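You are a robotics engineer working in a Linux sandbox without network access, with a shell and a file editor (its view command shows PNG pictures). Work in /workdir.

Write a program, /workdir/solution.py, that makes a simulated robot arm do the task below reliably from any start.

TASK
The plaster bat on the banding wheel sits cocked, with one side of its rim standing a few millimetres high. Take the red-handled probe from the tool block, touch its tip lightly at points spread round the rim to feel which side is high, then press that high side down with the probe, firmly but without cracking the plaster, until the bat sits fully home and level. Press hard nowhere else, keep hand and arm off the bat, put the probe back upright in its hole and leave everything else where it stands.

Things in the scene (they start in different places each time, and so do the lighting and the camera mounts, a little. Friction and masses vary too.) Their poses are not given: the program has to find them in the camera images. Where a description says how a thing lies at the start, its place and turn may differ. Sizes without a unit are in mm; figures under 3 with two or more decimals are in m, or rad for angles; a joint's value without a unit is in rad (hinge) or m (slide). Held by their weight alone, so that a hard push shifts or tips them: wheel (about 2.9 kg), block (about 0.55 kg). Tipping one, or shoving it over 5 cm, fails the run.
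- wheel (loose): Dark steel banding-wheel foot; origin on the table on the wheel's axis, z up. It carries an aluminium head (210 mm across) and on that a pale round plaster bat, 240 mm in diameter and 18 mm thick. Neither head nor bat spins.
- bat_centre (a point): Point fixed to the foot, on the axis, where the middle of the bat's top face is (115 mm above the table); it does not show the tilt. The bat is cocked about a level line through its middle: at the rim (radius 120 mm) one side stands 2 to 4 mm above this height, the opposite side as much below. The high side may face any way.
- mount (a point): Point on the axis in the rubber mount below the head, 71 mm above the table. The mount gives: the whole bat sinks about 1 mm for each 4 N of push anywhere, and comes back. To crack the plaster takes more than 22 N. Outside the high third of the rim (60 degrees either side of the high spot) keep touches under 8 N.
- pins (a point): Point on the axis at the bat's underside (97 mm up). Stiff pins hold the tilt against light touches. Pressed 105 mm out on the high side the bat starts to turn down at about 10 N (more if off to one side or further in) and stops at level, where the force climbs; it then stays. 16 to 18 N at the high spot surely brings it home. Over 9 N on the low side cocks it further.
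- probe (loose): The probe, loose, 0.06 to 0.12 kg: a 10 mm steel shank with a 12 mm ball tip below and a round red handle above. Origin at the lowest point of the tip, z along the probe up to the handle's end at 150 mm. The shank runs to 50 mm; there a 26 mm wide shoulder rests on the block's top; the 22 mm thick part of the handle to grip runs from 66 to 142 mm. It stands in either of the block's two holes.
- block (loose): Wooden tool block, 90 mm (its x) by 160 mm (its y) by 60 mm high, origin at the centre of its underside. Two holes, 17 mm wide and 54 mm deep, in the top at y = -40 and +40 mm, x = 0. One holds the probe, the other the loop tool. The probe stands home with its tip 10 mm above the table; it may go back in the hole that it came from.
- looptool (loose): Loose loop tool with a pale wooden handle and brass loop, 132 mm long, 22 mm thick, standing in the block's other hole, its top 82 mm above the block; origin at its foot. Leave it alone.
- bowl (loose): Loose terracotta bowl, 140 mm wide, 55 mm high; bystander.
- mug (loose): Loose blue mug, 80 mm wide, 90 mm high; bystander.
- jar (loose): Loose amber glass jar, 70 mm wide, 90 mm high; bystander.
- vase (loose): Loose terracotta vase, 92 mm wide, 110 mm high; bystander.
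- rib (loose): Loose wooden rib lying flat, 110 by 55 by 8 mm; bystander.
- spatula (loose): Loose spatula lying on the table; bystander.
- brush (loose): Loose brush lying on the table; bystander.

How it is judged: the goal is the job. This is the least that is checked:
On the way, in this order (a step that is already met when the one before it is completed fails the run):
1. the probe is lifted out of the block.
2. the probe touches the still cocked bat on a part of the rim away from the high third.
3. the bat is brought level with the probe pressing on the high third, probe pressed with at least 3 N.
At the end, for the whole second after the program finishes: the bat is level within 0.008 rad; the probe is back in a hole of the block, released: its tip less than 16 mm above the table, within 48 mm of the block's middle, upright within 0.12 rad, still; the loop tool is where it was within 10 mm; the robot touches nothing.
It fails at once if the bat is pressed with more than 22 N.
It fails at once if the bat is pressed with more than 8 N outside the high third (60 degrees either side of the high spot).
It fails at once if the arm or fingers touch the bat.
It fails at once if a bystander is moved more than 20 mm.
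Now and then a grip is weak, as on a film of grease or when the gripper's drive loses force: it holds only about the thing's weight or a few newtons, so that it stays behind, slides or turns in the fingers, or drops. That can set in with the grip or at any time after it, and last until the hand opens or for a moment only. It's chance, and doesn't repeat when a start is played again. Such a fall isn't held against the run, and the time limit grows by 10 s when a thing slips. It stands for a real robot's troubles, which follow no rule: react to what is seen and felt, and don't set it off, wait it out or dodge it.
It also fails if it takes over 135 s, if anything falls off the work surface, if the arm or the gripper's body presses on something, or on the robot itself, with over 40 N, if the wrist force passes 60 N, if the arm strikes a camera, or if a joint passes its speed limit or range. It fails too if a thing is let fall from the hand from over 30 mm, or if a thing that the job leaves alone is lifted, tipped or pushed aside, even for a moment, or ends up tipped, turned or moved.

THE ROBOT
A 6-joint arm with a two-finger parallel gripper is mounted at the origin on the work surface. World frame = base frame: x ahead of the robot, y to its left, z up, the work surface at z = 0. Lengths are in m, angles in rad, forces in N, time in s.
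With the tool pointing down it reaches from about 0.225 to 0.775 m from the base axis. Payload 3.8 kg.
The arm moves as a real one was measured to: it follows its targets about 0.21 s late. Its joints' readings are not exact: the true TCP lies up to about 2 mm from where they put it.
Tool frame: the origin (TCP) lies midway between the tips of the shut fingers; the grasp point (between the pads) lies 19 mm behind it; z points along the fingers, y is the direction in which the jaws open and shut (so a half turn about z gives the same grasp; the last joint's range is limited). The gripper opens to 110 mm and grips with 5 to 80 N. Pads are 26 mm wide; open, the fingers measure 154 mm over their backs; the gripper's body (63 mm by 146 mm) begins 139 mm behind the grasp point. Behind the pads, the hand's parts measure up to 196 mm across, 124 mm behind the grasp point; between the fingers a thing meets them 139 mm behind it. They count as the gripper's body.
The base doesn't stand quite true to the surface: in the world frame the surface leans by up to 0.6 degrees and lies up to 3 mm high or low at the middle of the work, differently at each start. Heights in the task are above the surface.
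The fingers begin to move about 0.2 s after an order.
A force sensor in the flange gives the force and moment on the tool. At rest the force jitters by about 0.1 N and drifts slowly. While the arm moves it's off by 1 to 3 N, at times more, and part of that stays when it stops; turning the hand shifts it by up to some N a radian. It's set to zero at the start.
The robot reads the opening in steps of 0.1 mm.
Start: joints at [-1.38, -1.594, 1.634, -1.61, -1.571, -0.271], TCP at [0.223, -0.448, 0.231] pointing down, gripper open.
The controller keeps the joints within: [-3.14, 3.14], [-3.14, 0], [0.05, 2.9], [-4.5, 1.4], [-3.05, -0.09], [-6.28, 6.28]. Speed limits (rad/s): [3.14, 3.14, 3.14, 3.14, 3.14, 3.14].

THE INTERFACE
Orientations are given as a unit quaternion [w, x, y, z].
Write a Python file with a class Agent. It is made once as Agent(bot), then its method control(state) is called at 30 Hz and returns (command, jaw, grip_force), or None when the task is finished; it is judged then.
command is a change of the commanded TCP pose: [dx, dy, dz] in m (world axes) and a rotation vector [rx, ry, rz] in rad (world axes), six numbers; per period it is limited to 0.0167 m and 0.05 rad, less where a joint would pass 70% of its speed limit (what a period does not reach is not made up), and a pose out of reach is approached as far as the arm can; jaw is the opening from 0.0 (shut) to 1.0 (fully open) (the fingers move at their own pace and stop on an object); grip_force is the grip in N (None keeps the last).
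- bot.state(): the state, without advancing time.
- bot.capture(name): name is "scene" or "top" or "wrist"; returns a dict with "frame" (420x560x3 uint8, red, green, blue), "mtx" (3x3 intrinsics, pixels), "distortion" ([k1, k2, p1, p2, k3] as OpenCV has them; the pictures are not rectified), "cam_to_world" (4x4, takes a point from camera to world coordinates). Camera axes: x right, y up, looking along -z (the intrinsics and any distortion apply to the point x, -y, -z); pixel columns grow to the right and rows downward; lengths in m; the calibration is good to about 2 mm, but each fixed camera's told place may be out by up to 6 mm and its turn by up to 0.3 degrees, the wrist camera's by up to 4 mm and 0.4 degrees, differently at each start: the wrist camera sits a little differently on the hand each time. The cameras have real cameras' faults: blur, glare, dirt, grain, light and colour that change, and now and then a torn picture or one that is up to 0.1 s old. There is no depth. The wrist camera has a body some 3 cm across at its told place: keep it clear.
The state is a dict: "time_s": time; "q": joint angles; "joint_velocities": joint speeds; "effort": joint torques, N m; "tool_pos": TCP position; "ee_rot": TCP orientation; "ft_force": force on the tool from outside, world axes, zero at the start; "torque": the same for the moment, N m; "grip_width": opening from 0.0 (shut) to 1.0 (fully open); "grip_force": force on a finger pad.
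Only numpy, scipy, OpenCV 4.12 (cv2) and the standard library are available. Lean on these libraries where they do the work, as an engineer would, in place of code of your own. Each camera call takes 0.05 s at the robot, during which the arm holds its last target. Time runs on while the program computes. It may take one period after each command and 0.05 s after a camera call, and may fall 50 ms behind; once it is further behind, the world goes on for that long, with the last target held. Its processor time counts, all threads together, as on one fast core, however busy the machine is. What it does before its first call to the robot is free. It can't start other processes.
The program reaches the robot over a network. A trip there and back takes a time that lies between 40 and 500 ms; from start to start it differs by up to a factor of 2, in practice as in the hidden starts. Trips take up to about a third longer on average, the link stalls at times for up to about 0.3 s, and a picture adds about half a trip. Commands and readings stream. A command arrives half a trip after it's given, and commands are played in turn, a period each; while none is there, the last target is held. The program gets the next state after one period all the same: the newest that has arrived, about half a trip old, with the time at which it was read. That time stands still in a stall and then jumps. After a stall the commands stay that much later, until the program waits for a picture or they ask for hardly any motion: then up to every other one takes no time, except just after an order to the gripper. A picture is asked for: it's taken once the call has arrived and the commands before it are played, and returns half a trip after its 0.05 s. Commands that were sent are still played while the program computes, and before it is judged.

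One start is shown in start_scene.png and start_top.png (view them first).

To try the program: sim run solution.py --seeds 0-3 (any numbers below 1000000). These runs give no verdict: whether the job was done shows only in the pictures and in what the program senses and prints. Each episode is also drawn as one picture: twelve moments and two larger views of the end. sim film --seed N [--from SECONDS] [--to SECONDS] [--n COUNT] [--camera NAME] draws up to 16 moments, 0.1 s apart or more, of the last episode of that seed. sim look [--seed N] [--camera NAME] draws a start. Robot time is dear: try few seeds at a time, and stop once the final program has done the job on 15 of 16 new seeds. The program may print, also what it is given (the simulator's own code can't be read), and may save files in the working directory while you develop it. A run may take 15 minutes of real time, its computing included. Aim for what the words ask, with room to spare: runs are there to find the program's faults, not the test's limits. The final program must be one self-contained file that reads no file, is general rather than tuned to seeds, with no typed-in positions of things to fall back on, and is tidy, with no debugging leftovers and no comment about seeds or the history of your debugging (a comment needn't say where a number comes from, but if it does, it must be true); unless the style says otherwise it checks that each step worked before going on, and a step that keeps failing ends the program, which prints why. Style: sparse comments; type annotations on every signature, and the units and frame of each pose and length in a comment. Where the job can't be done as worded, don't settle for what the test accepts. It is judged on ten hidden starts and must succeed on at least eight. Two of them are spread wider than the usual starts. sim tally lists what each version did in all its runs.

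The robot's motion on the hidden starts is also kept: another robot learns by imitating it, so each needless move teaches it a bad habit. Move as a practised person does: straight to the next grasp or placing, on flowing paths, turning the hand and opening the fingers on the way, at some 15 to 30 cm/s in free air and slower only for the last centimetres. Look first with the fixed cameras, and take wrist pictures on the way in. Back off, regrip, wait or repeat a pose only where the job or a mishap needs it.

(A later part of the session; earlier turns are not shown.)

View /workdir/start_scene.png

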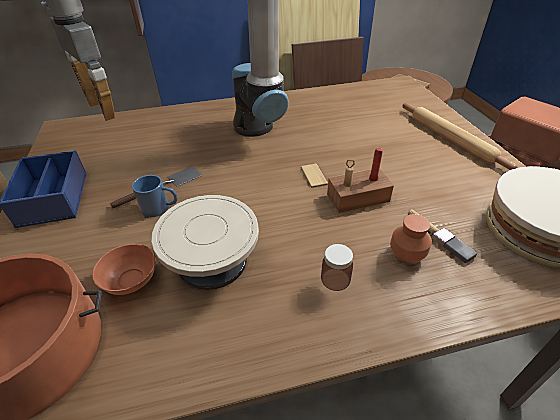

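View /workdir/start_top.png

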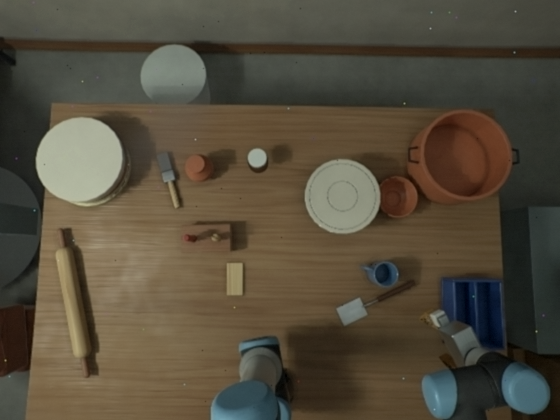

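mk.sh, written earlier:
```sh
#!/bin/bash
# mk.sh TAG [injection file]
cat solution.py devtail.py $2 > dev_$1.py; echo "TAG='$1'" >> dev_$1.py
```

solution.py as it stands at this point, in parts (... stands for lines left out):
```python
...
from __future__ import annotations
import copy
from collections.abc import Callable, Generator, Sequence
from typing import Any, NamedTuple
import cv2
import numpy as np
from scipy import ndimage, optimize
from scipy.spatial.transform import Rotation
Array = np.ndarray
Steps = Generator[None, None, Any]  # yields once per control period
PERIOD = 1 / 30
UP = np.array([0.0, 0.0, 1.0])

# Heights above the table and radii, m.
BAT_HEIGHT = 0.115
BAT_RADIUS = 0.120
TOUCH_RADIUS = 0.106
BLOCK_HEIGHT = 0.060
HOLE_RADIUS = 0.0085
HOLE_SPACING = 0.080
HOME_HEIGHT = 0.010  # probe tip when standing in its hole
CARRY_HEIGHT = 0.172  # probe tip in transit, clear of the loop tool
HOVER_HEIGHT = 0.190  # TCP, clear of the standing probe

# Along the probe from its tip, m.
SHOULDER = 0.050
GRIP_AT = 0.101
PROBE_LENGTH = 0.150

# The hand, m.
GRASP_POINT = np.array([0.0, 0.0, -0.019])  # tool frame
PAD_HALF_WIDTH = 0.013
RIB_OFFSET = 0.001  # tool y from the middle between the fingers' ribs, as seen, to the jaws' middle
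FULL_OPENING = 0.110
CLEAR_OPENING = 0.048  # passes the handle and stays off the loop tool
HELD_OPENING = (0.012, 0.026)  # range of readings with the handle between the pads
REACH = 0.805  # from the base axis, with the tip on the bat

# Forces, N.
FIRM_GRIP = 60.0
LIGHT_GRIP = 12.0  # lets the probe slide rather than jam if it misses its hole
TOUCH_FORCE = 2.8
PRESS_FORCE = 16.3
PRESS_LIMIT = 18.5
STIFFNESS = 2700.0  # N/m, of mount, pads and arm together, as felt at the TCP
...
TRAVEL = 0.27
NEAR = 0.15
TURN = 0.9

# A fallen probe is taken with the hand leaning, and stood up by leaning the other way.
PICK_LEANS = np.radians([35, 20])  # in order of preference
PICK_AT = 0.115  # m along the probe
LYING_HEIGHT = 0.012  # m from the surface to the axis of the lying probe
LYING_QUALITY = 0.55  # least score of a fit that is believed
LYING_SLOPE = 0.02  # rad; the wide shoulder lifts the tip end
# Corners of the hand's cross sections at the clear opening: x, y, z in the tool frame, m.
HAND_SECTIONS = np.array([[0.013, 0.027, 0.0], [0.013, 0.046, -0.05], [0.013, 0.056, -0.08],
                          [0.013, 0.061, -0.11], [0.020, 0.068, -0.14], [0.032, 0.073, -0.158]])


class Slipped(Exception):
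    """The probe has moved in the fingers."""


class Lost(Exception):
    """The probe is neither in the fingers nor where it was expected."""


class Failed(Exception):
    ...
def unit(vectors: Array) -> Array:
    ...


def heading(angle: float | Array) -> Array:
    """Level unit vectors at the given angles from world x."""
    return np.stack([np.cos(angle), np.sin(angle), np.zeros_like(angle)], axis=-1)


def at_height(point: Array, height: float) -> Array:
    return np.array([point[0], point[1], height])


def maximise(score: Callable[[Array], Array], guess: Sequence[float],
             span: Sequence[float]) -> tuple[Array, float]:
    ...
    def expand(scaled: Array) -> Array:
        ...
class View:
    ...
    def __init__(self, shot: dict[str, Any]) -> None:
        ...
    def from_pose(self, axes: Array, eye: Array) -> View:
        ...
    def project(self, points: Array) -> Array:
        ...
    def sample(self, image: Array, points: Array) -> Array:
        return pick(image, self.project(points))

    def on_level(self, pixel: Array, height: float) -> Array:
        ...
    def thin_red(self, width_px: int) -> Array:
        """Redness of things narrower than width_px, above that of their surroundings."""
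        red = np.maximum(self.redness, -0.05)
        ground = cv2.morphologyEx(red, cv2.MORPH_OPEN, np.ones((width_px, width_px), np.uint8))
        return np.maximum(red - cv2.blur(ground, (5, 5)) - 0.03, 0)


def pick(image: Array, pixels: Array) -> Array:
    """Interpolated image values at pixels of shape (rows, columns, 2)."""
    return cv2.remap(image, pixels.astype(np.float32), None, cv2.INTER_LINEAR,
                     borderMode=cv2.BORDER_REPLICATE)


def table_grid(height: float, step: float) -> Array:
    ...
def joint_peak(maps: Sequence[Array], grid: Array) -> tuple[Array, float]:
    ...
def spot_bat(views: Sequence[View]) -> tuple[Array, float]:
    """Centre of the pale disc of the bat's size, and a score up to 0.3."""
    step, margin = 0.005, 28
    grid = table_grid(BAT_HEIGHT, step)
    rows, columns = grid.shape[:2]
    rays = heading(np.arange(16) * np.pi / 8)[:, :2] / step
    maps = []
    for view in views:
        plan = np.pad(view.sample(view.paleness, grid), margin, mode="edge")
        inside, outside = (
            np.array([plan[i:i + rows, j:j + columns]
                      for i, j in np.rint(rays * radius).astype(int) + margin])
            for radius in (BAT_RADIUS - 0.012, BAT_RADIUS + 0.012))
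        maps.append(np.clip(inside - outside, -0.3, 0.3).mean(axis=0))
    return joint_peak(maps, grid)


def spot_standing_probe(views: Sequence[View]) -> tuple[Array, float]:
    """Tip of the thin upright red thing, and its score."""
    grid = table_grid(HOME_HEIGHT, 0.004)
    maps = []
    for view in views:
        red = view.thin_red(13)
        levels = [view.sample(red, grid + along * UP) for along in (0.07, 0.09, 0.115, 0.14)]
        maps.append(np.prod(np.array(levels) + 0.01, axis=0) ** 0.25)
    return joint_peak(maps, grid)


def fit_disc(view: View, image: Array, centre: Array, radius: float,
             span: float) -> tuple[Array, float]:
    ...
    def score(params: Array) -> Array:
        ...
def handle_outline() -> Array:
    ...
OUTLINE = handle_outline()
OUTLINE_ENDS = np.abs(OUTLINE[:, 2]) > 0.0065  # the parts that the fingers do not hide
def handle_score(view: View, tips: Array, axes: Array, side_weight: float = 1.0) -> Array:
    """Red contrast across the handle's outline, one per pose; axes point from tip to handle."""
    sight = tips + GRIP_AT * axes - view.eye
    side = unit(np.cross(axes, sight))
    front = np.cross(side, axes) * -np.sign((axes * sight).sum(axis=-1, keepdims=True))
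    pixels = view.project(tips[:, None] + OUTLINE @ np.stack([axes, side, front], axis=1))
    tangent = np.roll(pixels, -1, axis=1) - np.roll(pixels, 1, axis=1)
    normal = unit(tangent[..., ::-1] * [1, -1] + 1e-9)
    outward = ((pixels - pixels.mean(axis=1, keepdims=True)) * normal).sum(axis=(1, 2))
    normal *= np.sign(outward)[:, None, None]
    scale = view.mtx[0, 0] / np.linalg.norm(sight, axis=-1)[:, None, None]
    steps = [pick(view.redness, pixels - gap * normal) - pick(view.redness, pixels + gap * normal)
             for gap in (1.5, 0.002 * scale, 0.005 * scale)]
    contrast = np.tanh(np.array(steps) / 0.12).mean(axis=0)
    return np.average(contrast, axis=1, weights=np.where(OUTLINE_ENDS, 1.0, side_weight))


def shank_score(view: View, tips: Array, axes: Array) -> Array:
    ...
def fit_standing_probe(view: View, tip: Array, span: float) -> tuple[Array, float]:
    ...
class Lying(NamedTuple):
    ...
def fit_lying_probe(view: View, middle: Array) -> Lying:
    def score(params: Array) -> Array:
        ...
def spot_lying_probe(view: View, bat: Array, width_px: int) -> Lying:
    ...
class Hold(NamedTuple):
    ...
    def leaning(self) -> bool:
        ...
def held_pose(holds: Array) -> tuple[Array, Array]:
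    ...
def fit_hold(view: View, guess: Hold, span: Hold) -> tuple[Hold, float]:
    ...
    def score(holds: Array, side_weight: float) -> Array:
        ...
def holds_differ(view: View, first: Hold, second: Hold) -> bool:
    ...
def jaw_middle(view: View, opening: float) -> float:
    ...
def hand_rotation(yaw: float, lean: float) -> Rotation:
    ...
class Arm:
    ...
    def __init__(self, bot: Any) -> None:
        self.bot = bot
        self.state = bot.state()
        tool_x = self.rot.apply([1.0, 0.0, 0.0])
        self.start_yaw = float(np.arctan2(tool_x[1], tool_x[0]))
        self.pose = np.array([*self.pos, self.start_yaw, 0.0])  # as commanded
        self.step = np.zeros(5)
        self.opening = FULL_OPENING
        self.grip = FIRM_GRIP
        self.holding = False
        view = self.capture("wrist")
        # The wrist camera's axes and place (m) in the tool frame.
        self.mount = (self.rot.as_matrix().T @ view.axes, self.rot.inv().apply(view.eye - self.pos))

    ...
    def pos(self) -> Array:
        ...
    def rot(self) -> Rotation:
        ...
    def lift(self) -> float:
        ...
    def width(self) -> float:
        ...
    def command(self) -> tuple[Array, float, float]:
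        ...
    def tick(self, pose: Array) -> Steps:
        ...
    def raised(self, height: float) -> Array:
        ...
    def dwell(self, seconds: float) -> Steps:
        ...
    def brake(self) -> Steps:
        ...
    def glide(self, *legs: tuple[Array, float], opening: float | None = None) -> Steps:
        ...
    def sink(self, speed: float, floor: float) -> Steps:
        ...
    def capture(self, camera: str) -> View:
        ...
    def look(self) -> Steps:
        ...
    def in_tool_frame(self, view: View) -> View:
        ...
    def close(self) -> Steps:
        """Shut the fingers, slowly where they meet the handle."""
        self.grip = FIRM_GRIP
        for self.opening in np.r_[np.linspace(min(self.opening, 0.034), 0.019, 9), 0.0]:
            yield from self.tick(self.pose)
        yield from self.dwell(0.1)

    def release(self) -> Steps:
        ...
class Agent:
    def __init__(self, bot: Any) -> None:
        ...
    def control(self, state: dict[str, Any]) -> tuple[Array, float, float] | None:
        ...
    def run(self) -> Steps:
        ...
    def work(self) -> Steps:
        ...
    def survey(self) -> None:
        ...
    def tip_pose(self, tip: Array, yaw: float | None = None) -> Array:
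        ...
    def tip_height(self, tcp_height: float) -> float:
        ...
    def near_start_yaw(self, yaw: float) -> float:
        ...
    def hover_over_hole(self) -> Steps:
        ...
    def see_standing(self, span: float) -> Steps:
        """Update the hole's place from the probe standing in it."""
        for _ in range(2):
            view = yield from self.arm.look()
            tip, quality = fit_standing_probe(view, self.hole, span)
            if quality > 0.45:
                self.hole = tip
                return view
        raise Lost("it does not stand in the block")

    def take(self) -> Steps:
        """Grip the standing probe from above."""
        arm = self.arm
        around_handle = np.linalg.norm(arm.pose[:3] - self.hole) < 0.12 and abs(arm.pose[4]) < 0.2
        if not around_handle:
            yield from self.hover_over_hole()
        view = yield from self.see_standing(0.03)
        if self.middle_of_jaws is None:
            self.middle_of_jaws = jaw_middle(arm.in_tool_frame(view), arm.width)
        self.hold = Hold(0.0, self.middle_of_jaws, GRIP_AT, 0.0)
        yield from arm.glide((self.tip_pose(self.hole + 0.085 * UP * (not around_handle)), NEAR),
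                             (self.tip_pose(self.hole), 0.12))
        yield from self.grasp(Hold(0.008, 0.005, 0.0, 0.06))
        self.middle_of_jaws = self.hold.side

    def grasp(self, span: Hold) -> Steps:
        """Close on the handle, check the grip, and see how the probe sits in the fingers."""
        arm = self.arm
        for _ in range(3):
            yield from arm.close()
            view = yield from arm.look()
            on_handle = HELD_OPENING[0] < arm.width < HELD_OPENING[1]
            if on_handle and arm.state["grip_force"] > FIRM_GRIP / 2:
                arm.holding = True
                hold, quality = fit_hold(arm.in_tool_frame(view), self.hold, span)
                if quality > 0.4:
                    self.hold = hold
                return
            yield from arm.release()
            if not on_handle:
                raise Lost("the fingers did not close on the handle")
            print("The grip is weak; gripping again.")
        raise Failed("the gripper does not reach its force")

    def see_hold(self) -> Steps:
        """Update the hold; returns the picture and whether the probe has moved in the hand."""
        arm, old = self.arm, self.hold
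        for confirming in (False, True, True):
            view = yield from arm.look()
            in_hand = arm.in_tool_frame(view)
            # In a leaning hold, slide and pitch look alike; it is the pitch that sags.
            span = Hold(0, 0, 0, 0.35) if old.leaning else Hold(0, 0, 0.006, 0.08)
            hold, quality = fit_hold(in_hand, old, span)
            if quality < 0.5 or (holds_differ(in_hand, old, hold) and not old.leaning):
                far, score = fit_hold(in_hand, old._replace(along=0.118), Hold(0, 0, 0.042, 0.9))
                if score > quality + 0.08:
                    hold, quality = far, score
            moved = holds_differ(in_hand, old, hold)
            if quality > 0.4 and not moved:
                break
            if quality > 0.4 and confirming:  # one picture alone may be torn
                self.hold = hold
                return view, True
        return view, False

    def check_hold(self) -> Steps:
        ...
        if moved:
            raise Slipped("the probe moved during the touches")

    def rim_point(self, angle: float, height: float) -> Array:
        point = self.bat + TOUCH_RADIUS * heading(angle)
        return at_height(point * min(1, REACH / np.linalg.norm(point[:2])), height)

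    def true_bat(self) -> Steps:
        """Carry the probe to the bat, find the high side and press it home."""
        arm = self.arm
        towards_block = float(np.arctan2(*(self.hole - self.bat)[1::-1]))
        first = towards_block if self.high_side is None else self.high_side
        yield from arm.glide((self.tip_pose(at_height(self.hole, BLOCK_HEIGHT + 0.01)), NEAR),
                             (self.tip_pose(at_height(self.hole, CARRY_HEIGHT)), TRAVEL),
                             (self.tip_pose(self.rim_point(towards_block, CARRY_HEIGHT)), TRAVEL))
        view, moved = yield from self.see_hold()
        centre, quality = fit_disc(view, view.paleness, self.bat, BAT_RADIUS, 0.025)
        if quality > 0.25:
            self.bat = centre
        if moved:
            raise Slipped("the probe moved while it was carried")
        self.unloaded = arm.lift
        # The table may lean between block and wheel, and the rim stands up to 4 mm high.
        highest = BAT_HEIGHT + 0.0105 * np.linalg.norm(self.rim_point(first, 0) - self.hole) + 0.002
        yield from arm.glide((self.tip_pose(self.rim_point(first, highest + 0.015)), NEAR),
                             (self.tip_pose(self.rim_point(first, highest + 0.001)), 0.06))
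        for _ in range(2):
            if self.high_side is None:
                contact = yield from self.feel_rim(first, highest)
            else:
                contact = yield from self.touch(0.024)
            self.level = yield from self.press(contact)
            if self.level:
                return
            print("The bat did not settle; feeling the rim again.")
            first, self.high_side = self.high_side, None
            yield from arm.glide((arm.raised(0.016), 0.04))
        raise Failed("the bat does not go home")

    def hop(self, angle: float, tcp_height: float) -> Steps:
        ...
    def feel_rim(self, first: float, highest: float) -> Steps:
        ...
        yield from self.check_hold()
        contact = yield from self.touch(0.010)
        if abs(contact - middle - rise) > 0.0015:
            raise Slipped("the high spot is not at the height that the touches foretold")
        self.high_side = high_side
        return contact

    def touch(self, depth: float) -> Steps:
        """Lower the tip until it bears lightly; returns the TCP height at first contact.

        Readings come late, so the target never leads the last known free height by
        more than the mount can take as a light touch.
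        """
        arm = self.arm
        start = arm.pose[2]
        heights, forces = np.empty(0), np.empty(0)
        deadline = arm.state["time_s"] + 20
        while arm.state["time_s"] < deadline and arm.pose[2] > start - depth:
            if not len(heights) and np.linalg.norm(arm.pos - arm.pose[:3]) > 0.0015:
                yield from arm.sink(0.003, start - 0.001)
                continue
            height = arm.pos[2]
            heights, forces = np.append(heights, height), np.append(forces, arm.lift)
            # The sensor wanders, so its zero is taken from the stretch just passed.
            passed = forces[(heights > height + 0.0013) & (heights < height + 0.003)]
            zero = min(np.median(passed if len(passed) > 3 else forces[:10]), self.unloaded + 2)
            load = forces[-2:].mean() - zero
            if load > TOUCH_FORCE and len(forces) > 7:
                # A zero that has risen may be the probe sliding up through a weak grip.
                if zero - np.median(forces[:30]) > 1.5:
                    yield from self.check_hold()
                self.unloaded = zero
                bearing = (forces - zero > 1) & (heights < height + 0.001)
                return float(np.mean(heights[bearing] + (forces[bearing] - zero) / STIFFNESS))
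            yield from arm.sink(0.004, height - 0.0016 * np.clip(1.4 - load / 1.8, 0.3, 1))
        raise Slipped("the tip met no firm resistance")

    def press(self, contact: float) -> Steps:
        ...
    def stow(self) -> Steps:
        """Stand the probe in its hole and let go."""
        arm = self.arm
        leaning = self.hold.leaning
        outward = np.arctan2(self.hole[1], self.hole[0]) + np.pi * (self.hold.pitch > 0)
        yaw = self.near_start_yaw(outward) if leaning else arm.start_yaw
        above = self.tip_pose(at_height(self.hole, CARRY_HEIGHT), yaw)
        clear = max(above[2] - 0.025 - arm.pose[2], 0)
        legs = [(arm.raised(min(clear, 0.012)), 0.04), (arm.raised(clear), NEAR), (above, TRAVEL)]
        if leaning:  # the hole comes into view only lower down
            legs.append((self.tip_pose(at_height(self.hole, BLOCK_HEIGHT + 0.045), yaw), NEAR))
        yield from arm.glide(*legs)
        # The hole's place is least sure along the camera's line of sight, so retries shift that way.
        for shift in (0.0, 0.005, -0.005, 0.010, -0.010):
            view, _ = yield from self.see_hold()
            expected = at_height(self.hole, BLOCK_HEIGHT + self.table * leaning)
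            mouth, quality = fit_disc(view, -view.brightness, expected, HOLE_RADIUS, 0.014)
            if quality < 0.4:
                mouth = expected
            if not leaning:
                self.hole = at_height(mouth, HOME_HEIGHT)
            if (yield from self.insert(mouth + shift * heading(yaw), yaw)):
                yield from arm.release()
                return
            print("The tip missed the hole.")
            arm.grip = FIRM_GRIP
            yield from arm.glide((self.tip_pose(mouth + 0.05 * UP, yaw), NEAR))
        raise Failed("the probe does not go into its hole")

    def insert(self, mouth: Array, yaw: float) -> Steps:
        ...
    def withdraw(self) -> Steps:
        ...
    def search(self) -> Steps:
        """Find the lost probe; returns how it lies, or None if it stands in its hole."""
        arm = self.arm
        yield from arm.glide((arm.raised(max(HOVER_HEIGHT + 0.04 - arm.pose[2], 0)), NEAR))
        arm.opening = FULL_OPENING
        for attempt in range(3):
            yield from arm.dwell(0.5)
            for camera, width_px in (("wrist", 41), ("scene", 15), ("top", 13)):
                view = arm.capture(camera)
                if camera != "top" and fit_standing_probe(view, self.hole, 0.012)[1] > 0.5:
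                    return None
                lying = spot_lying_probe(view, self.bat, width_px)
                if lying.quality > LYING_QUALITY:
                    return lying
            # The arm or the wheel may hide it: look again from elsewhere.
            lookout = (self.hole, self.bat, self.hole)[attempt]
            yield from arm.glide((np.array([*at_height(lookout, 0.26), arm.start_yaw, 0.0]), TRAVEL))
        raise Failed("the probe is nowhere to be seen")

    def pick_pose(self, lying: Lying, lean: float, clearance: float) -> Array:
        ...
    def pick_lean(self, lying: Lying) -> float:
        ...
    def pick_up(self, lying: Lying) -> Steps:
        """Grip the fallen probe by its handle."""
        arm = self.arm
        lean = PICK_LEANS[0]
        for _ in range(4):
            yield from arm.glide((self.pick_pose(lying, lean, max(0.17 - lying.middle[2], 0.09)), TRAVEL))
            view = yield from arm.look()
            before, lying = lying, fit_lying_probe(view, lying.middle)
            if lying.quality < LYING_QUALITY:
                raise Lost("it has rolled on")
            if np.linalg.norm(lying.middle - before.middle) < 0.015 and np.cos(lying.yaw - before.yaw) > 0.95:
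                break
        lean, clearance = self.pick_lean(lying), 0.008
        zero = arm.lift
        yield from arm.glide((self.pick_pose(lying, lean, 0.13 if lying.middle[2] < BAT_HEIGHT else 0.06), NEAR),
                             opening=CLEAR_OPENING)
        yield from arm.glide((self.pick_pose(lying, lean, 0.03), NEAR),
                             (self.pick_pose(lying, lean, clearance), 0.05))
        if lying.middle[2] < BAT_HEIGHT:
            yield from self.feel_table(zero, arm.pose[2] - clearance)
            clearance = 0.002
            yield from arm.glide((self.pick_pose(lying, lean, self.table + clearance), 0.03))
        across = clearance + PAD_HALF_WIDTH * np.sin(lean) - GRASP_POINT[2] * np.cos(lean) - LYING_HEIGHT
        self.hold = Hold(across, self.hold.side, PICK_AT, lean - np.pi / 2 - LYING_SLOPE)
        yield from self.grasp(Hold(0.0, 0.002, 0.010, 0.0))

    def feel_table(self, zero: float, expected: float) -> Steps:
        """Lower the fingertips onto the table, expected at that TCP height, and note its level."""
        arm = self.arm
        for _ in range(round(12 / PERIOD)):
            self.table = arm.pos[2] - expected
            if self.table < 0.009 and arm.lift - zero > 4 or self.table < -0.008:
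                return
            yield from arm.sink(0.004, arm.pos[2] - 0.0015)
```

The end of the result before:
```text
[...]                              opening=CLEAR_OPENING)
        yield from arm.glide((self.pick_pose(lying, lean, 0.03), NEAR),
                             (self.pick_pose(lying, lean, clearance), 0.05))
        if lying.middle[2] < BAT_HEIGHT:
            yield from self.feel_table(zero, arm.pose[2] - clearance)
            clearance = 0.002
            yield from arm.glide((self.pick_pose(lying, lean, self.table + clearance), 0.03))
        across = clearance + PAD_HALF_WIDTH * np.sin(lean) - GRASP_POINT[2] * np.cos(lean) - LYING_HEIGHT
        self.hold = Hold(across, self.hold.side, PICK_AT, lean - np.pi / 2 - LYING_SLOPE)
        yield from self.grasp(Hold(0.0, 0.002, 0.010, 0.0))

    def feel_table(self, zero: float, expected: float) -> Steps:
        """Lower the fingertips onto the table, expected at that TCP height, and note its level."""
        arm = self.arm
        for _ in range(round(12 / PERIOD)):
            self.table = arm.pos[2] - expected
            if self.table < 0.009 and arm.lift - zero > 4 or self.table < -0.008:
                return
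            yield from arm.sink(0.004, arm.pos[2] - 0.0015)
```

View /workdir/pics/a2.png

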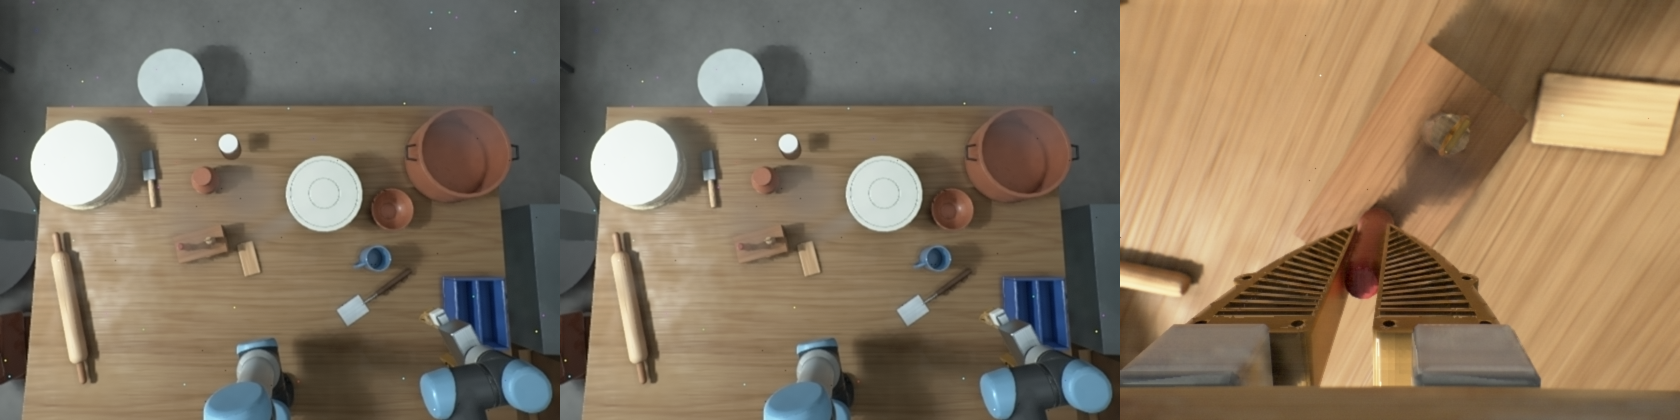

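```bash
cd /workdir; python3 - <<'E'
s=open('solution.py').read()
def rep(a,b):
    global s
    assert s.count(a)==1,(s.count(a),a)
    s=s.replace(a,b)
rep("HOLE_SPACING = 0.080\n","")
rep('''HOVER_HEIGHT = 0.190  # TCP, clear of the standing probe
''','''HOVER_HEIGHT = 0.190  # TCP, clear of the standing probe
MOST_RISE = 0.0035  # of the cocked bat over its middle, at the touch radius
TABLE_LEAN = 0.0105  # rad, at most
''')
rep('''HELD_OPENING = (''','''CLOSE_OPENING = 0.038  # just passes the handle, once it has been seen from near
HELD_OPENING = (''')
rep('''# Corners of the hand's cross sections at the clear opening: x, y, z in the tool frame, m.
HAND_SECTIONS = np.array([[0.013, 0.027, 0.0], [0.013, 0.046, -0.05], [0.013, 0.056, -0.08],
                          [0.013, 0.061, -0.11], [0.020, 0.068, -0.14], [0.032, 0.073, -0.158]])
''','''# Corners of the hand's cross sections at the close opening: x, y, z in the tool frame, m.
HAND_SECTIONS = np.array([[0.013, 0.022, 0.0], [0.013, 0.041, -0.05], [0.013, 0.051, -0.08],
                          [0.013, 0.056, -0.11], [0.020, 0.063, -0.14], [0.032, 0.073, -0.158]])
''')
rep('''LYING_QUALITY = 0.55  # least score of a fit that is believed
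''','')
rep('''

class Slipped(''','''
# Least scores at which a fit is believed.
STANDING_QUALITY = 0.35
HOLD_QUALITY = 0.4
LYING_QUALITY = 0.55
BAT_QUALITY = 0.25
HOLE_QUALITY = 0.4


class Slipped(''')
rep("if quality > 0.45:","if quality > STANDING_QUALITY:")
rep("self.hole, 0.012)[1] > 0.5:","self.hole, 0.015)[1] > STANDING_QUALITY:")
rep("                if quality > 0.4:\n","                if quality > HOLD_QUALITY:\n")
rep("if quality > 0.4 and not moved","if quality > HOLD_QUALITY and not moved")
rep("if quality > 0.4 and confirming","if quality > HOLD_QUALITY and confirming")
rep("if quality < 0.4:","if quality < HOLE_QUALITY:")
rep('''def pick(image''','''def interpolate(image''')
s=s.replace("return pick(image,","return interpolate(image,")
rep('''    steps = [pick(view.redness, pixels - gap * normal) - pick(view.redness, pixels + gap * normal)
''','''    steps = [interpolate(view.redness, pixels - gap * normal)
             - interpolate(view.redness, pixels + gap * normal)
''')
rep('''    return joint_peak(maps, grid)


def spot_standing''','''    rough, score = joint_peak(maps, grid)
    centres = [fit_disc(view, view.paleness, rough, BAT_RADIUS, 0.02)[0] for view in views]
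    return centres[0], score


def spot_standing''')
rep('''    centres = [fit_disc(view, view.paleness, rough, BAT_RADIUS, 0.02)[0] for view in views]
    return centres[0], score
''','''    return fit_disc(views[0], views[0].paleness, rough, BAT_RADIUS, 0.02)[0], score
''')
rep('''"""Centre of the pale disc of the bat's size, and a score up to 0.3."""''','''"""Centre of the pale disc of the bat's size, and a score up to 0.3; the top view comes first."""''')
rep('''def at_height(''','''def bearing(vector: Array) -> float:
    """Angle of a vector from world x, seen from above."""
    return float(np.arctan2(vector[1], vector[0]))


def at_height(''')
rep('''        tool_x = self.rot.apply([1.0, 0.0, 0.0])
        self.start_yaw = float(np.arctan2(tool_x[1], tool_x[0]))
''','''        self.start_yaw = bearing(self.rot.apply([1.0, 0.0, 0.0]))
''')
rep("np.arctan2(self.hole[1], self.hole[0])","bearing(self.hole)")
rep("np.linspace(min(self.opening, 0.034), 0.019, 9)","np.linspace(min(self.opening, CLOSE_OPENING) - 0.003, 0.019, 9)")
rep('''        yield from arm.glide((self.tip_pose(self.hole + 0.085 * UP * (not around_handle)), NEAR),
                             (self.tip_pose(self.hole), 0.12))
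''','''        legs = [] if around_handle else [(self.tip_pose(self.hole + 0.085 * UP), NEAR)]
        yield from arm.glide(*legs, (self.tip_pose(self.hole), 0.12), opening=CLOSE_OPENING)
''')
i=s.index("    def true_bat"); j=s.index("    def touch(self")
s=s[:i]+'''    def ceiling(self, angle: float) -> float:
        """Highest that the rim can stand at this angle, for a tip whose height is set by the block."""
        distance = np.linalg.norm(self.rim_point(angle, 0.0) - at_height(self.hole, 0.0))
        return BAT_HEIGHT + MOST_RISE + TABLE_LEAN * distance

    def true_bat(self) -> Steps:
        """Carry the probe to the bat, find the high side and press it home."""
        arm = self.arm
        nearest = bearing(self.hole - self.bat)
        yield from arm.glide((self.tip_pose(at_height(self.hole, BLOCK_HEIGHT + 0.01)), NEAR),
                             (self.tip_pose(at_height(self.hole, CARRY_HEIGHT)), TRAVEL),
                             (self.tip_pose(self.rim_point(nearest, CARRY_HEIGHT)), TRAVEL))
        yield from self.see_bat()
        self.unloaded = arm.lift
        first = nearest if self.high_side is None else self.high_side
        start = self.rim_point(first, self.ceiling(first))
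        yield from arm.glide((self.tip_pose(start + 0.015 * UP), NEAR), (self.tip_pose(start), 0.06))
        for _ in range(2):
            contact = yield from self.touch(0.026)
            if self.high_side is None:
                middle, slope = yield from self.feel_rim(first, contact)
                if self.may_be_level and np.linalg.norm(slope) < TABLE_LEAN * TOUCH_RADIUS:
                    self.level = True
                    return
                contact = yield from self.touch_high_spot(middle, slope)
            self.level = yield from self.press(contact)
            if self.level:
                return
            print("The bat did not settle; feeling the rim again.")
            first, self.high_side = self.high_side, None
            yield from arm.glide((arm.raised(contact + 0.003 - arm.pose[2]), 0.04))
        raise Failed("the bat does not go home")

    def see_bat(self) -> Steps:
        """Place the bat and check the hold with a wrist picture, before the tip goes down."""
        for _ in range(3):
            view, moved = yield from self.see_hold()
            if moved:
                raise Slipped("the probe moved while it was carried")
            centre, quality = fit_disc(view, view.paleness, self.bat, BAT_RADIUS, 0.025)
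            if quality > BAT_QUALITY:
                self.bat = centre
                return
        raise Failed("the wrist camera does not show the bat")

    def hop(self, angle: float, tcp_height: float) -> Steps:
        """Lift the tip off the bat and take it to another point of the rim."""
        target = self.tip_pose(self.rim_point(angle, min(self.tip_height(tcp_height), self.ceiling(angle))))
        yield from self.arm.glide((self.arm.raised(0.007), 0.035), (target, NEAR))

    def feel_rim(self, first: float, contact: float) -> Steps:
        """Go on from the first touch to three more, a quarter turn apart.

        Returns the TCP height at which the tip would meet the bat's middle, and the
        rim's rise above that (m) as a vector in world x, y towards the high side.
        """
        angles = first + np.arange(4) * np.pi / 2
        chord_rise = np.sqrt(2) * (MOST_RISE + TABLE_LEAN * TOUCH_RADIUS)  # between neighbours
        heights = [contact]
        for angle in angles[1:]:
            # Each approach starts just above the highest that the earlier touches allow.
            if len(heights) == 3:
                top = heights[0] + heights[2] - heights[1] + 0.0015
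            else:
                used = heights[-1] - heights[0]
                top = heights[-1] + np.sqrt(max(chord_rise ** 2 - used ** 2, 0.002 ** 2))
            yield from self.hop(angle, top + 0.001)
            heights.append((yield from self.touch(0.018)))
        slope = heights @ heading(angles)[:, :2] / 2
        twist = heights @ np.array([1, -1, 1, -1])
        print(f"Rim felt: {1e3 * np.linalg.norm(slope):.1f} mm high towards "
              f"{np.degrees(bearing(slope)):.0f} degrees, {1e3 * twist:.1f} mm out of plane.")
        if abs(twist) > 0.0016:
            raise Slipped("the four touches do not lie in a plane")
        return float(np.mean(heights)), slope

    def touch_high_spot(self, middle: float, slope: Array) -> Steps:
        """Confirm the felt plane before pressing hard; returns the TCP height at contact."""
        expected = middle + np.linalg.norm(slope)
        yield from self.hop(bearing(slope), expected + 0.003)
        yield from self.check_hold()
        contact = yield from self.touch(0.010)
        if abs(contact - expected) > 0.0015:
            raise Slipped("the high spot is not at the height that the touches foretold")
        self.high_side = bearing(slope)
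        return contact

'''+s[j:]
rep('''                bearing = (forces - zero > 1) & (heights < height + 0.001)
                return float(np.mean(heights[bearing] + (forces[bearing] - zero) / STIFFNESS))
''','''                loaded = (forces - zero > 1) & (heights < height + 0.001)
                return float(np.mean(heights[loaded] + (forces[loaded] - zero) / STIFFNESS))
''')
rep("return BAT_HEIGHT + MOST_RISE + TABLE_LEAN * distance","return BAT_HEIGHT + MOST_RISE + TABLE_LEAN * distance + 0.001")
rep('''        yield from arm.glide((self.pick_pose(lying, lean, 0.13 if lying.middle[2] < BAT_HEIGHT else 0.06), NEAR),
                             opening=CLEAR_OPENING)
''','''        on_table = lying.middle[2] < BAT_HEIGHT
        yield from arm.glide((self.pick_pose(lying, lean, 0.13 if on_table else 0.06), NEAR),
                             opening=CLOSE_OPENING)
''')
rep("        if lying.middle[2] < BAT_HEIGHT:\n            yield from self.feel_table","        if on_table:\n            yield from self.feel_table")
rep("if self.table < 0.009 and arm.lift - zero > 4 or self.table < -0.008:","if (self.table < 0.009 and arm.lift - zero > 4) or self.table < -0.008:")
open('solution.py','w').write(s)
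E
sed -n '/^class Arm/,/def rim_point/p' solution.py; awk 'length>110' solution.py; ./mk.sh C; time sim run dev_C.py --seeds 100-103 > outC1.txt 2>&1; grep -v "fit_hold\|spot_" outC1.txt
```

```text
class Arm:
    """Motion and gripper. A pose is the TCP's x, y, z (world, m), then yaw and lean (rad)."""

    def __init__(self, bot: Any) -> None:
        self.bot = bot
        self.state = bot.state()
        self.start_yaw = bearing(self.rot.apply([1.0, 0.0, 0.0]))
        self.pose = np.array([*self.pos, self.start_yaw, 0.0])  # as commanded
        self.step = np.zeros(5)
        self.opening = FULL_OPENING
        self.grip = FIRM_GRIP
        self.holding = False
        view = self.capture("wrist")
        # The wrist camera's axes and place (m) in the tool frame.
        self.mount = (self.rot.as_matrix().T @ view.axes, self.rot.inv().apply(view.eye - self.pos))

    @property
    def pos(self) -> Array:
        return np.asarray(self.state["tool_pos"])

    @property
    def rot(self) -> Rotation:
        return Rotation.from_quat(self.state["ee_rot"], scalar_first=True)

    @property
    def lift(self) -> float:
        """Upward force on the tool, N, offset included."""
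        return float(self.state["ft_force"][2])

    @property
    def width(self) -> float:
        return self.state["grip_width"] * FULL_OPENING

    def command(self) -> tuple[Array, float, float]:
        turn = hand_rotation(*self.pose[3:]) * hand_rotation(*(self.pose - self.step)[3:]).inv()
        return np.r_[self.step[:3], turn.as_rotvec()], self.opening / FULL_OPENING, self.grip

    def tick(self, pose: Array) -> Steps:
        self.step, self.pose = pose - self.pose, pose
        yield
        if self.holding and self.width < HELD_OPENING[0]:
            raise Lost("the probe left the fingers")

    def raised(self, height: float) -> Array:
        """The commanded pose, moved up by height."""
        return self.pose + [0, 0, height, 0, 0]

    def dwell(self, seconds: float) -> Steps:
        for _ in range(round(seconds / PERIOD)):
            yield from self.tick(self.pose)

    def brake(self) -> Steps:
        step = self.step
        for share in np.linspace(1, 0, 9)[1:]:
            yield from self.tick(self.pose + share * step)

    def glide(self, *legs: tuple[Array, float], opening: float | None = None) -> Steps:
        """Pass through (pose, speed) legs with rounded corners, setting the fingers on the way."""
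        poses = np.array([self.pose, *(pose for pose, _ in legs)])
        moves = np.diff(poses, axis=0)
        seconds = np.maximum(np.linalg.norm(moves[:, :3], axis=1) / [speed for _, speed in legs],
                             np.linalg.norm(moves[:, 3:], axis=1) / TURN)
        knots = np.r_[0, np.cumsum(seconds + 1e-3)] / PERIOD
        half = 8
        ticks = np.arange(-half + 2, knots[-1] + half)
        path = np.column_stack([np.interp(ticks, knots, column) for column in poses.T])
        window = np.hanning(2 * half + 1)
        path = ndimage.convolve1d(path, window / window.sum(), axis=0, mode="nearest")
        openings = np.linspace(self.opening, self.opening if opening is None else opening, len(path))
        for pose, self.opening in zip(path, openings):
            yield from self.tick(pose)

    def sink(self, speed: float, floor: float) -> Steps:
        """One period straight down, but not below the TCP height floor."""
        yield from self.tick(self.raised(-np.clip(self.pose[2] - floor, 0, speed * PERIOD)))

    def capture(self, camera: str) -> View:
        view = View(self.bot.capture(camera))
        self.state = self.bot.state()
        return view

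    def look(self) -> Steps:
        """A wrist picture, once the lagging arm has come to rest."""
        for _ in range(4):
            yield from self.dwell(0.27)
            view = self.capture("wrist")
            if np.linalg.norm(self.pos - self.pose[:3]) < 0.005:
                return view
        raise Failed("the arm cannot reach the pose it was sent to")

    def in_tool_frame(self, view: View) -> View:
        return view.from_pose(*self.mount)

    def close(self) -> Steps:
        """Shut the fingers, slowly where they meet the handle."""
        self.grip = FIRM_GRIP
        for self.opening in np.r_[np.linspace(min(self.opening, CLOSE_OPENING) - 0.003, 0.019, 9), 0.0]:
            yield from self.tick(self.pose)
        yield from self.dwell(0.1)

    def release(self) -> Steps:
        self.holding, self.opening = False, CLEAR_OPENING
        for _ in range(round(2 / PERIOD)):
            yield from self.tick(self.pose)
            if self.width > HELD_OPENING[1]:
                return
        raise Failed("the fingers do not open")


class Agent:
    def __init__(self, bot: Any) -> None:
        self.arm = Arm(bot)
        self.bat = np.zeros(3)  # middle of the bat's top face
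        self.hole = np.zeros(3)  # the probe's tip when it stands home
        self.hold = Hold(0.0, 0.0, GRIP_AT, 0.0)
        self.unloaded = 0.0  # force reading with the tip in the air
        self.high_side: float | None = None  # angle from world x, once felt
        self.middle_of_jaws: float | None = None  # tool y as the wrist camera shows it, m
        self.may_be_level = False  # a press has been hard enough to move the bat
        self.level = False
        self.table = 0.0  # world z of the table, once the fingers have felt it
        self.job = self.run()

    def control(self, state: dict[str, Any]) -> tuple[Array, float, float] | None:
        self.arm.state = state
        try:
            next(self.job)
        except StopIteration:
            return None
        return self.arm.command()

    def run(self) -> Steps:
        try:
            yield from self.work()
            print("Done: the bat is level and the probe is back in its hole.")
        except Failed as reason:
            print(f"Stopped: {reason}.")

    def work(self) -> Steps:
        self.survey()
        lost = False
        for _ in range(6):
            try:
                lying = (yield from self.search()) if lost else None
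                lost = False
                if lying is not None:
                    yield from self.pick_up(lying)
                    yield from self.stow()
                if not self.level:
                    yield from self.take()
                    try:
                        yield from self.true_bat()
                    except Slipped as reason:
                        print(f"Going back for a fresh grip: {reason}.")
                    except Failed:
                        yield from self.stow()
                        yield from self.withdraw()
                        raise
                    yield from self.stow()
                if self.level:
                    yield from self.withdraw()
                    return
            except Lost as reason:
                print(f"Looking for the probe: {reason}.")
                lost, self.arm.holding = True, False
                yield from self.arm.brake()
        raise Failed("the probe keeps slipping")

    def survey(self) -> None:
        for _ in range(3):
            views = [self.arm.capture(name) for name in ("top", "scene")]
            self.bat, bat_score = spot_bat(views)
            self.hole, probe_score = spot_standing_probe(views)
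            if bat_score > 0.2 and probe_score > 0.075:
                return
        if bat_score < 0.16 or probe_score < 0.04:
            raise Failed("the fixed cameras do not show both the bat and the probe")

    def tip_pose(self, tip: Array, yaw: float | None = None) -> Array:
        """Hand pose that holds the probe upright with its tip at a world point."""
        yaw = self.arm.start_yaw if yaw is None else yaw
        lean = -self.hold.pitch if abs(self.hold.pitch) > 0.05 else 0.0
        offset = hand_rotation(yaw, lean).apply(held_pose(np.array(self.hold))[0])
        return np.array([*(tip - offset), yaw, lean])

    def tip_height(self, tcp_height: float) -> float:
        """Height of the upright probe's tip with the TCP at tcp_height."""
        return tcp_height - self.tip_pose(np.zeros(3))[2]

    def near_start_yaw(self, yaw: float) -> float:
        """The same heading within half a turn of the start, so the last joint never winds up."""
        return self.arm.start_yaw + (yaw - self.arm.start_yaw + np.pi) % (2 * np.pi) - np.pi

    def hover_over_hole(self) -> Steps:
        arm = self.arm
        hover = np.array([*at_height(self.hole, HOVER_HEIGHT), arm.start_yaw, 0.0])
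        yield from arm.glide((arm.raised(max(HOVER_HEIGHT - arm.pose[2], 0)), NEAR), (hover, TRAVEL),
                             opening=CLEAR_OPENING)

    def see_standing(self, span: float) -> Steps:
        """Update the hole's place from the probe standing in it."""
        for _ in range(2):
            view = yield from self.arm.look()
            tip, quality = fit_standing_probe(view, self.hole, span)
            if quality > STANDING_QUALITY:
                self.hole = tip
                return view
        raise Lost("it does not stand in the block")

    def take(self) -> Steps:
        """Grip the standing probe from above."""
        arm = self.arm
        around_handle = np.linalg.norm(arm.pose[:3] - self.hole) < 0.12 and abs(arm.pose[4]) < 0.2
        if not around_handle:
            yield from self.hover_over_hole()
        view = yield from self.see_standing(0.03)
        if self.middle_of_jaws is None:
            self.middle_of_jaws = jaw_middle(arm.in_tool_frame(view), arm.width)
        self.hold = Hold(0.0, self.middle_of_jaws, GRIP_AT, 0.0)
        legs = [] if around_handle else [(self.tip_pose(self.hole + 0.085 * UP), NEAR)]
        yield from arm.glide(*legs, (self.tip_pose(self.hole), 0.12), opening=CLOSE_OPENING)
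        yield from self.grasp(Hold(0.008, 0.005, 0.0, 0.06))
        self.middle_of_jaws = self.hold.side

    def grasp(self, span: Hold) -> Steps:
        """Close on the handle, check the grip, and see how the probe sits in the fingers."""
        arm = self.arm
        for _ in range(3):
            yield from arm.close()
            view = yield from arm.look()
            on_handle = HELD_OPENING[0] < arm.width < HELD_OPENING[1]
            if on_handle and arm.state["grip_force"] > FIRM_GRIP / 2:
                arm.holding = True
                hold, quality = fit_hold(arm.in_tool_frame(view), self.hold, span)
                if quality > HOLD_QUALITY:
                    self.hold = hold
                return
            yield from arm.release()
            if not on_handle:
                raise Lost("the fingers did not close on the handle")
            print("The grip is weak; gripping again.")
        raise Failed("the gripper does not reach its force")

    def see_hold(self) -> Steps:
        """Update the hold; returns the picture and whether the probe has moved in the hand."""
        arm, old = self.arm, self.hold
        for confirming in (False, True, True):
            view = yield from arm.look()
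            in_hand = arm.in_tool_frame(view)
            # In a leaning hold, slide and pitch look alike; it is the pitch that sags.
            span = Hold(0, 0, 0, 0.35) if old.leaning else Hold(0, 0, 0.006, 0.08)
            hold, quality = fit_hold(in_hand, old, span)
            if quality < 0.5 or (holds_differ(in_hand, old, hold) and not old.leaning):
                far, score = fit_hold(in_hand, old._replace(along=0.118), Hold(0, 0, 0.042, 0.9))
                if score > quality + 0.08:
                    hold, quality = far, score
            moved = holds_differ(in_hand, old, hold)
            if quality > HOLD_QUALITY and not moved:
                break
            if quality > HOLD_QUALITY and confirming:  # one picture alone may be torn
                self.hold = hold
                return view, True
        return view, False

    def check_hold(self) -> Steps:
        _, moved = yield from self.see_hold()
        if moved:
            raise Slipped("the probe moved during the touches")

    def rim_point(self, angle: float, height: float) -> Array:
seed 100: ran (57.97 s, 0.31 s of it while the program computed)
  peaks (forces smoothed over 0.04 s; joint_speed as a share of its limit): {'wrist_N': 16.95, 'joint_speed': 0.25}
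  printed:
    [1.9]    fit_disc [ 575.1 -181.9  115. ] q=0.75
    [6.6]    fit_standing_probe [494.2 368.9  10. ] q=0.76
    [6.6]    jaw_middle 1.13
    [13.2]    fit_disc [ 573.3 -172.   115. ] q=0.61
    [18.7]    touch tip z 116.42 zero 0.21 at [557.4 -68. ]
    [24.6]    touch tip z 117.14 zero 0.23 at [ 467.9 -188.3]
    [32.7]    touch tip z 112.67 zero -0.04 at [ 588.2 -277.8]
    [36.6]    touch tip z 111.90 zero -0.24 at [ 677.6 -157.5]
    [36.6] Rim felt: 3.2 mm high towards 153 degrees, 0.1 mm out of plane.
    [41.9]    touch tip z 117.98 zero -0.01 at [ 478.5 -124.3]
    [46.3] Pressed home with 16.4 N; the rim gave 3.4 mm.
    [50.1]    fit_disc [493.3 368.6  60. ] q=0.94
    [56.4]    fit_standing_probe [493.4 368.   10. ] q=0.77
    [56.4] Done: the bat is level and the probe is back in its hole.
    [56.4] data/rC_46774.pkl
seed 101: ran (47.75 s, 0.33 s of it while the program computed)
  peaks (forces smoothed over 0.04 s; joint_speed as a share of its limit): {'wrist_N': 15.79, 'joint_speed': 0.23}
  printed:
    [1.1]    fit_disc [587.9 -75.5 115. ] q=0.68
    [5.8]    fit_standing_probe [593.8 373.7  10. ] q=0.74
    [5.8]    jaw_middle 0.75
    [11.7]    fit_disc [585.4 -73.8 115. ] q=0.64
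    [15.2]    touch tip z 118.03 zero -0.52 at [586.6  32.2]
    [20.7]    touch tip z 114.60 zero -0.51 at [479.2 -72.5]
    [25.4]    touch tip z 114.31 zero -0.38 at [ 583.8 -179.9]
    [29.1]    touch tip z 117.34 zero -0.83 at [691.2 -75.3]
    [29.1] Rim felt: 2.3 mm high towards 53 degrees, 0.4 mm out of plane.
    [33.0]    touch tip z 118.15 zero -0.49 at [649.1  10.7]
    [37.6] Pressed home with 16.3 N; the rim gave 1.8 mm.
    [40.6]    fit_disc [594.3 373.5  60. ] q=0.94
    [46.3]    fit_standing_probe [593.7 373.   10. ] q=0.72
    [46.3] Done: the bat is level and the probe is back in its hole.
    [46.3] data/rC_43649.pkl
seed 102: ran (87.52 s, 2.57 s of it while the program computed)
  peaks (forces smoothed over 0.04 s; joint_speed as a share of its limit): {'wrist_N': 2.11, 'joint_speed': 0.28}
  printed:
    [1.1]    fit_disc [ 522.3 -120.4  115. ] q=0.62
    [5.5]    fit_standing_probe [397.5 324.9  10. ] q=0.50
    [5.5]    jaw_middle 2.63
    [12.3] Going back for a fresh grip: the probe moved while it was carried.
    [14.9]    fit_disc [397.1 325.   60. ] q=0.67
    [19.5]    fit_standing_probe [396.9 326.4  10. ] q=0.39
    [25.4] Going back for a fresh grip: the probe moved while it was carried.
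    [28.0]    fit_disc [397.1 324.7  60. ] q=0.70
    [32.7]    fit_standing_probe [397.8 324.5  10. ] q=0.37
    [38.5] Going back for a fresh grip: the probe moved while it was carried.
    [41.1]    fit_disc [397.2 325.   60. ] q=0.67
    [45.7]    fit_standing_probe [396.7 326.4  10. ] q=0.40
    [51.5] Going back for a fresh grip: the probe moved while it was carried.
    [54.1]    fit_disc [397.1 324.9  60. ] q=0.70
    [58.7]    fit_standing_probe [397.3 325.3  10. ] q=0.37
    [64.5] Going back for a fresh grip: the probe moved while it was carried.
    [68.0]    fit_disc [396.9 325.   60. ] q=0.70
    [72.7]    fit_standing_probe [398.2 323.   10. ] q=0.37
    [78.6] Going back for a fresh grip: the probe moved while it was carried.
    [82.0]    fit_disc [396.9 324.9  60. ] q=0.62
    [85.9] Stopped: the probe keeps slipping.
    [85.9] data/rC_44300.pkl
seed 103: ran (49.84 s, 0.32 s of it while the program computed)
  peaks (forces smoothed over 0.04 s; joint_speed as a share of its limit): {'wrist_N': 17.29, 'joint_speed': 0.24}
  printed:
    [1.5]    fit_disc [470.4  13.4 115. ] q=0.70
    [5.6]    fit_standing_probe [585.5 150.7  10. ] q=0.75
    [5.6]    jaw_middle -0.62
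    [10.6]    fit_disc [465.2   4.9 115. ] q=0.89
    [15.2]    touch tip z 113.71 zero -0.89 at [535.4  86.6]
    [20.5]    touch tip z 115.07 zero -0.56 at [386.1  73.4]
    [26.6]    touch tip z 113.29 zero -0.89 at [399.2 -75.9]
    [30.5]    touch tip z 111.76 zero -0.69 at [548.5 -62.8]
    [30.5] Rim felt: 1.7 mm high towards 133 degrees, 0.2 mm out of plane.
    [35.6]    touch tip z 114.98 zero -0.34 at [395.3  83.2]
    [39.4] Pressed home with 16.4 N; the rim gave 2.2 mm.
    [42.0]    fit_disc [585.5 151.   60. ] q=0.76
    [48.3]    fit_standing_probe [585.8 150.7  10. ] q=0.74
    [48.3] Done: the bat is level and the probe is back in its hole.
    [48.3] data/rC_44840.pkl
seed 100 drawn, picture: /workdir/pics/film_34_100.png
seed 101 drawn, picture: /workdir/pics/film_34_101.png
seed 102 drawn, picture: /workdir/pics/film_34_102.png
seed 103 drawn, picture: /workdir/pics/film_34_103.png
4 run

real	11m42.859s
user	0m0.071s
sys	0m0.029s
```

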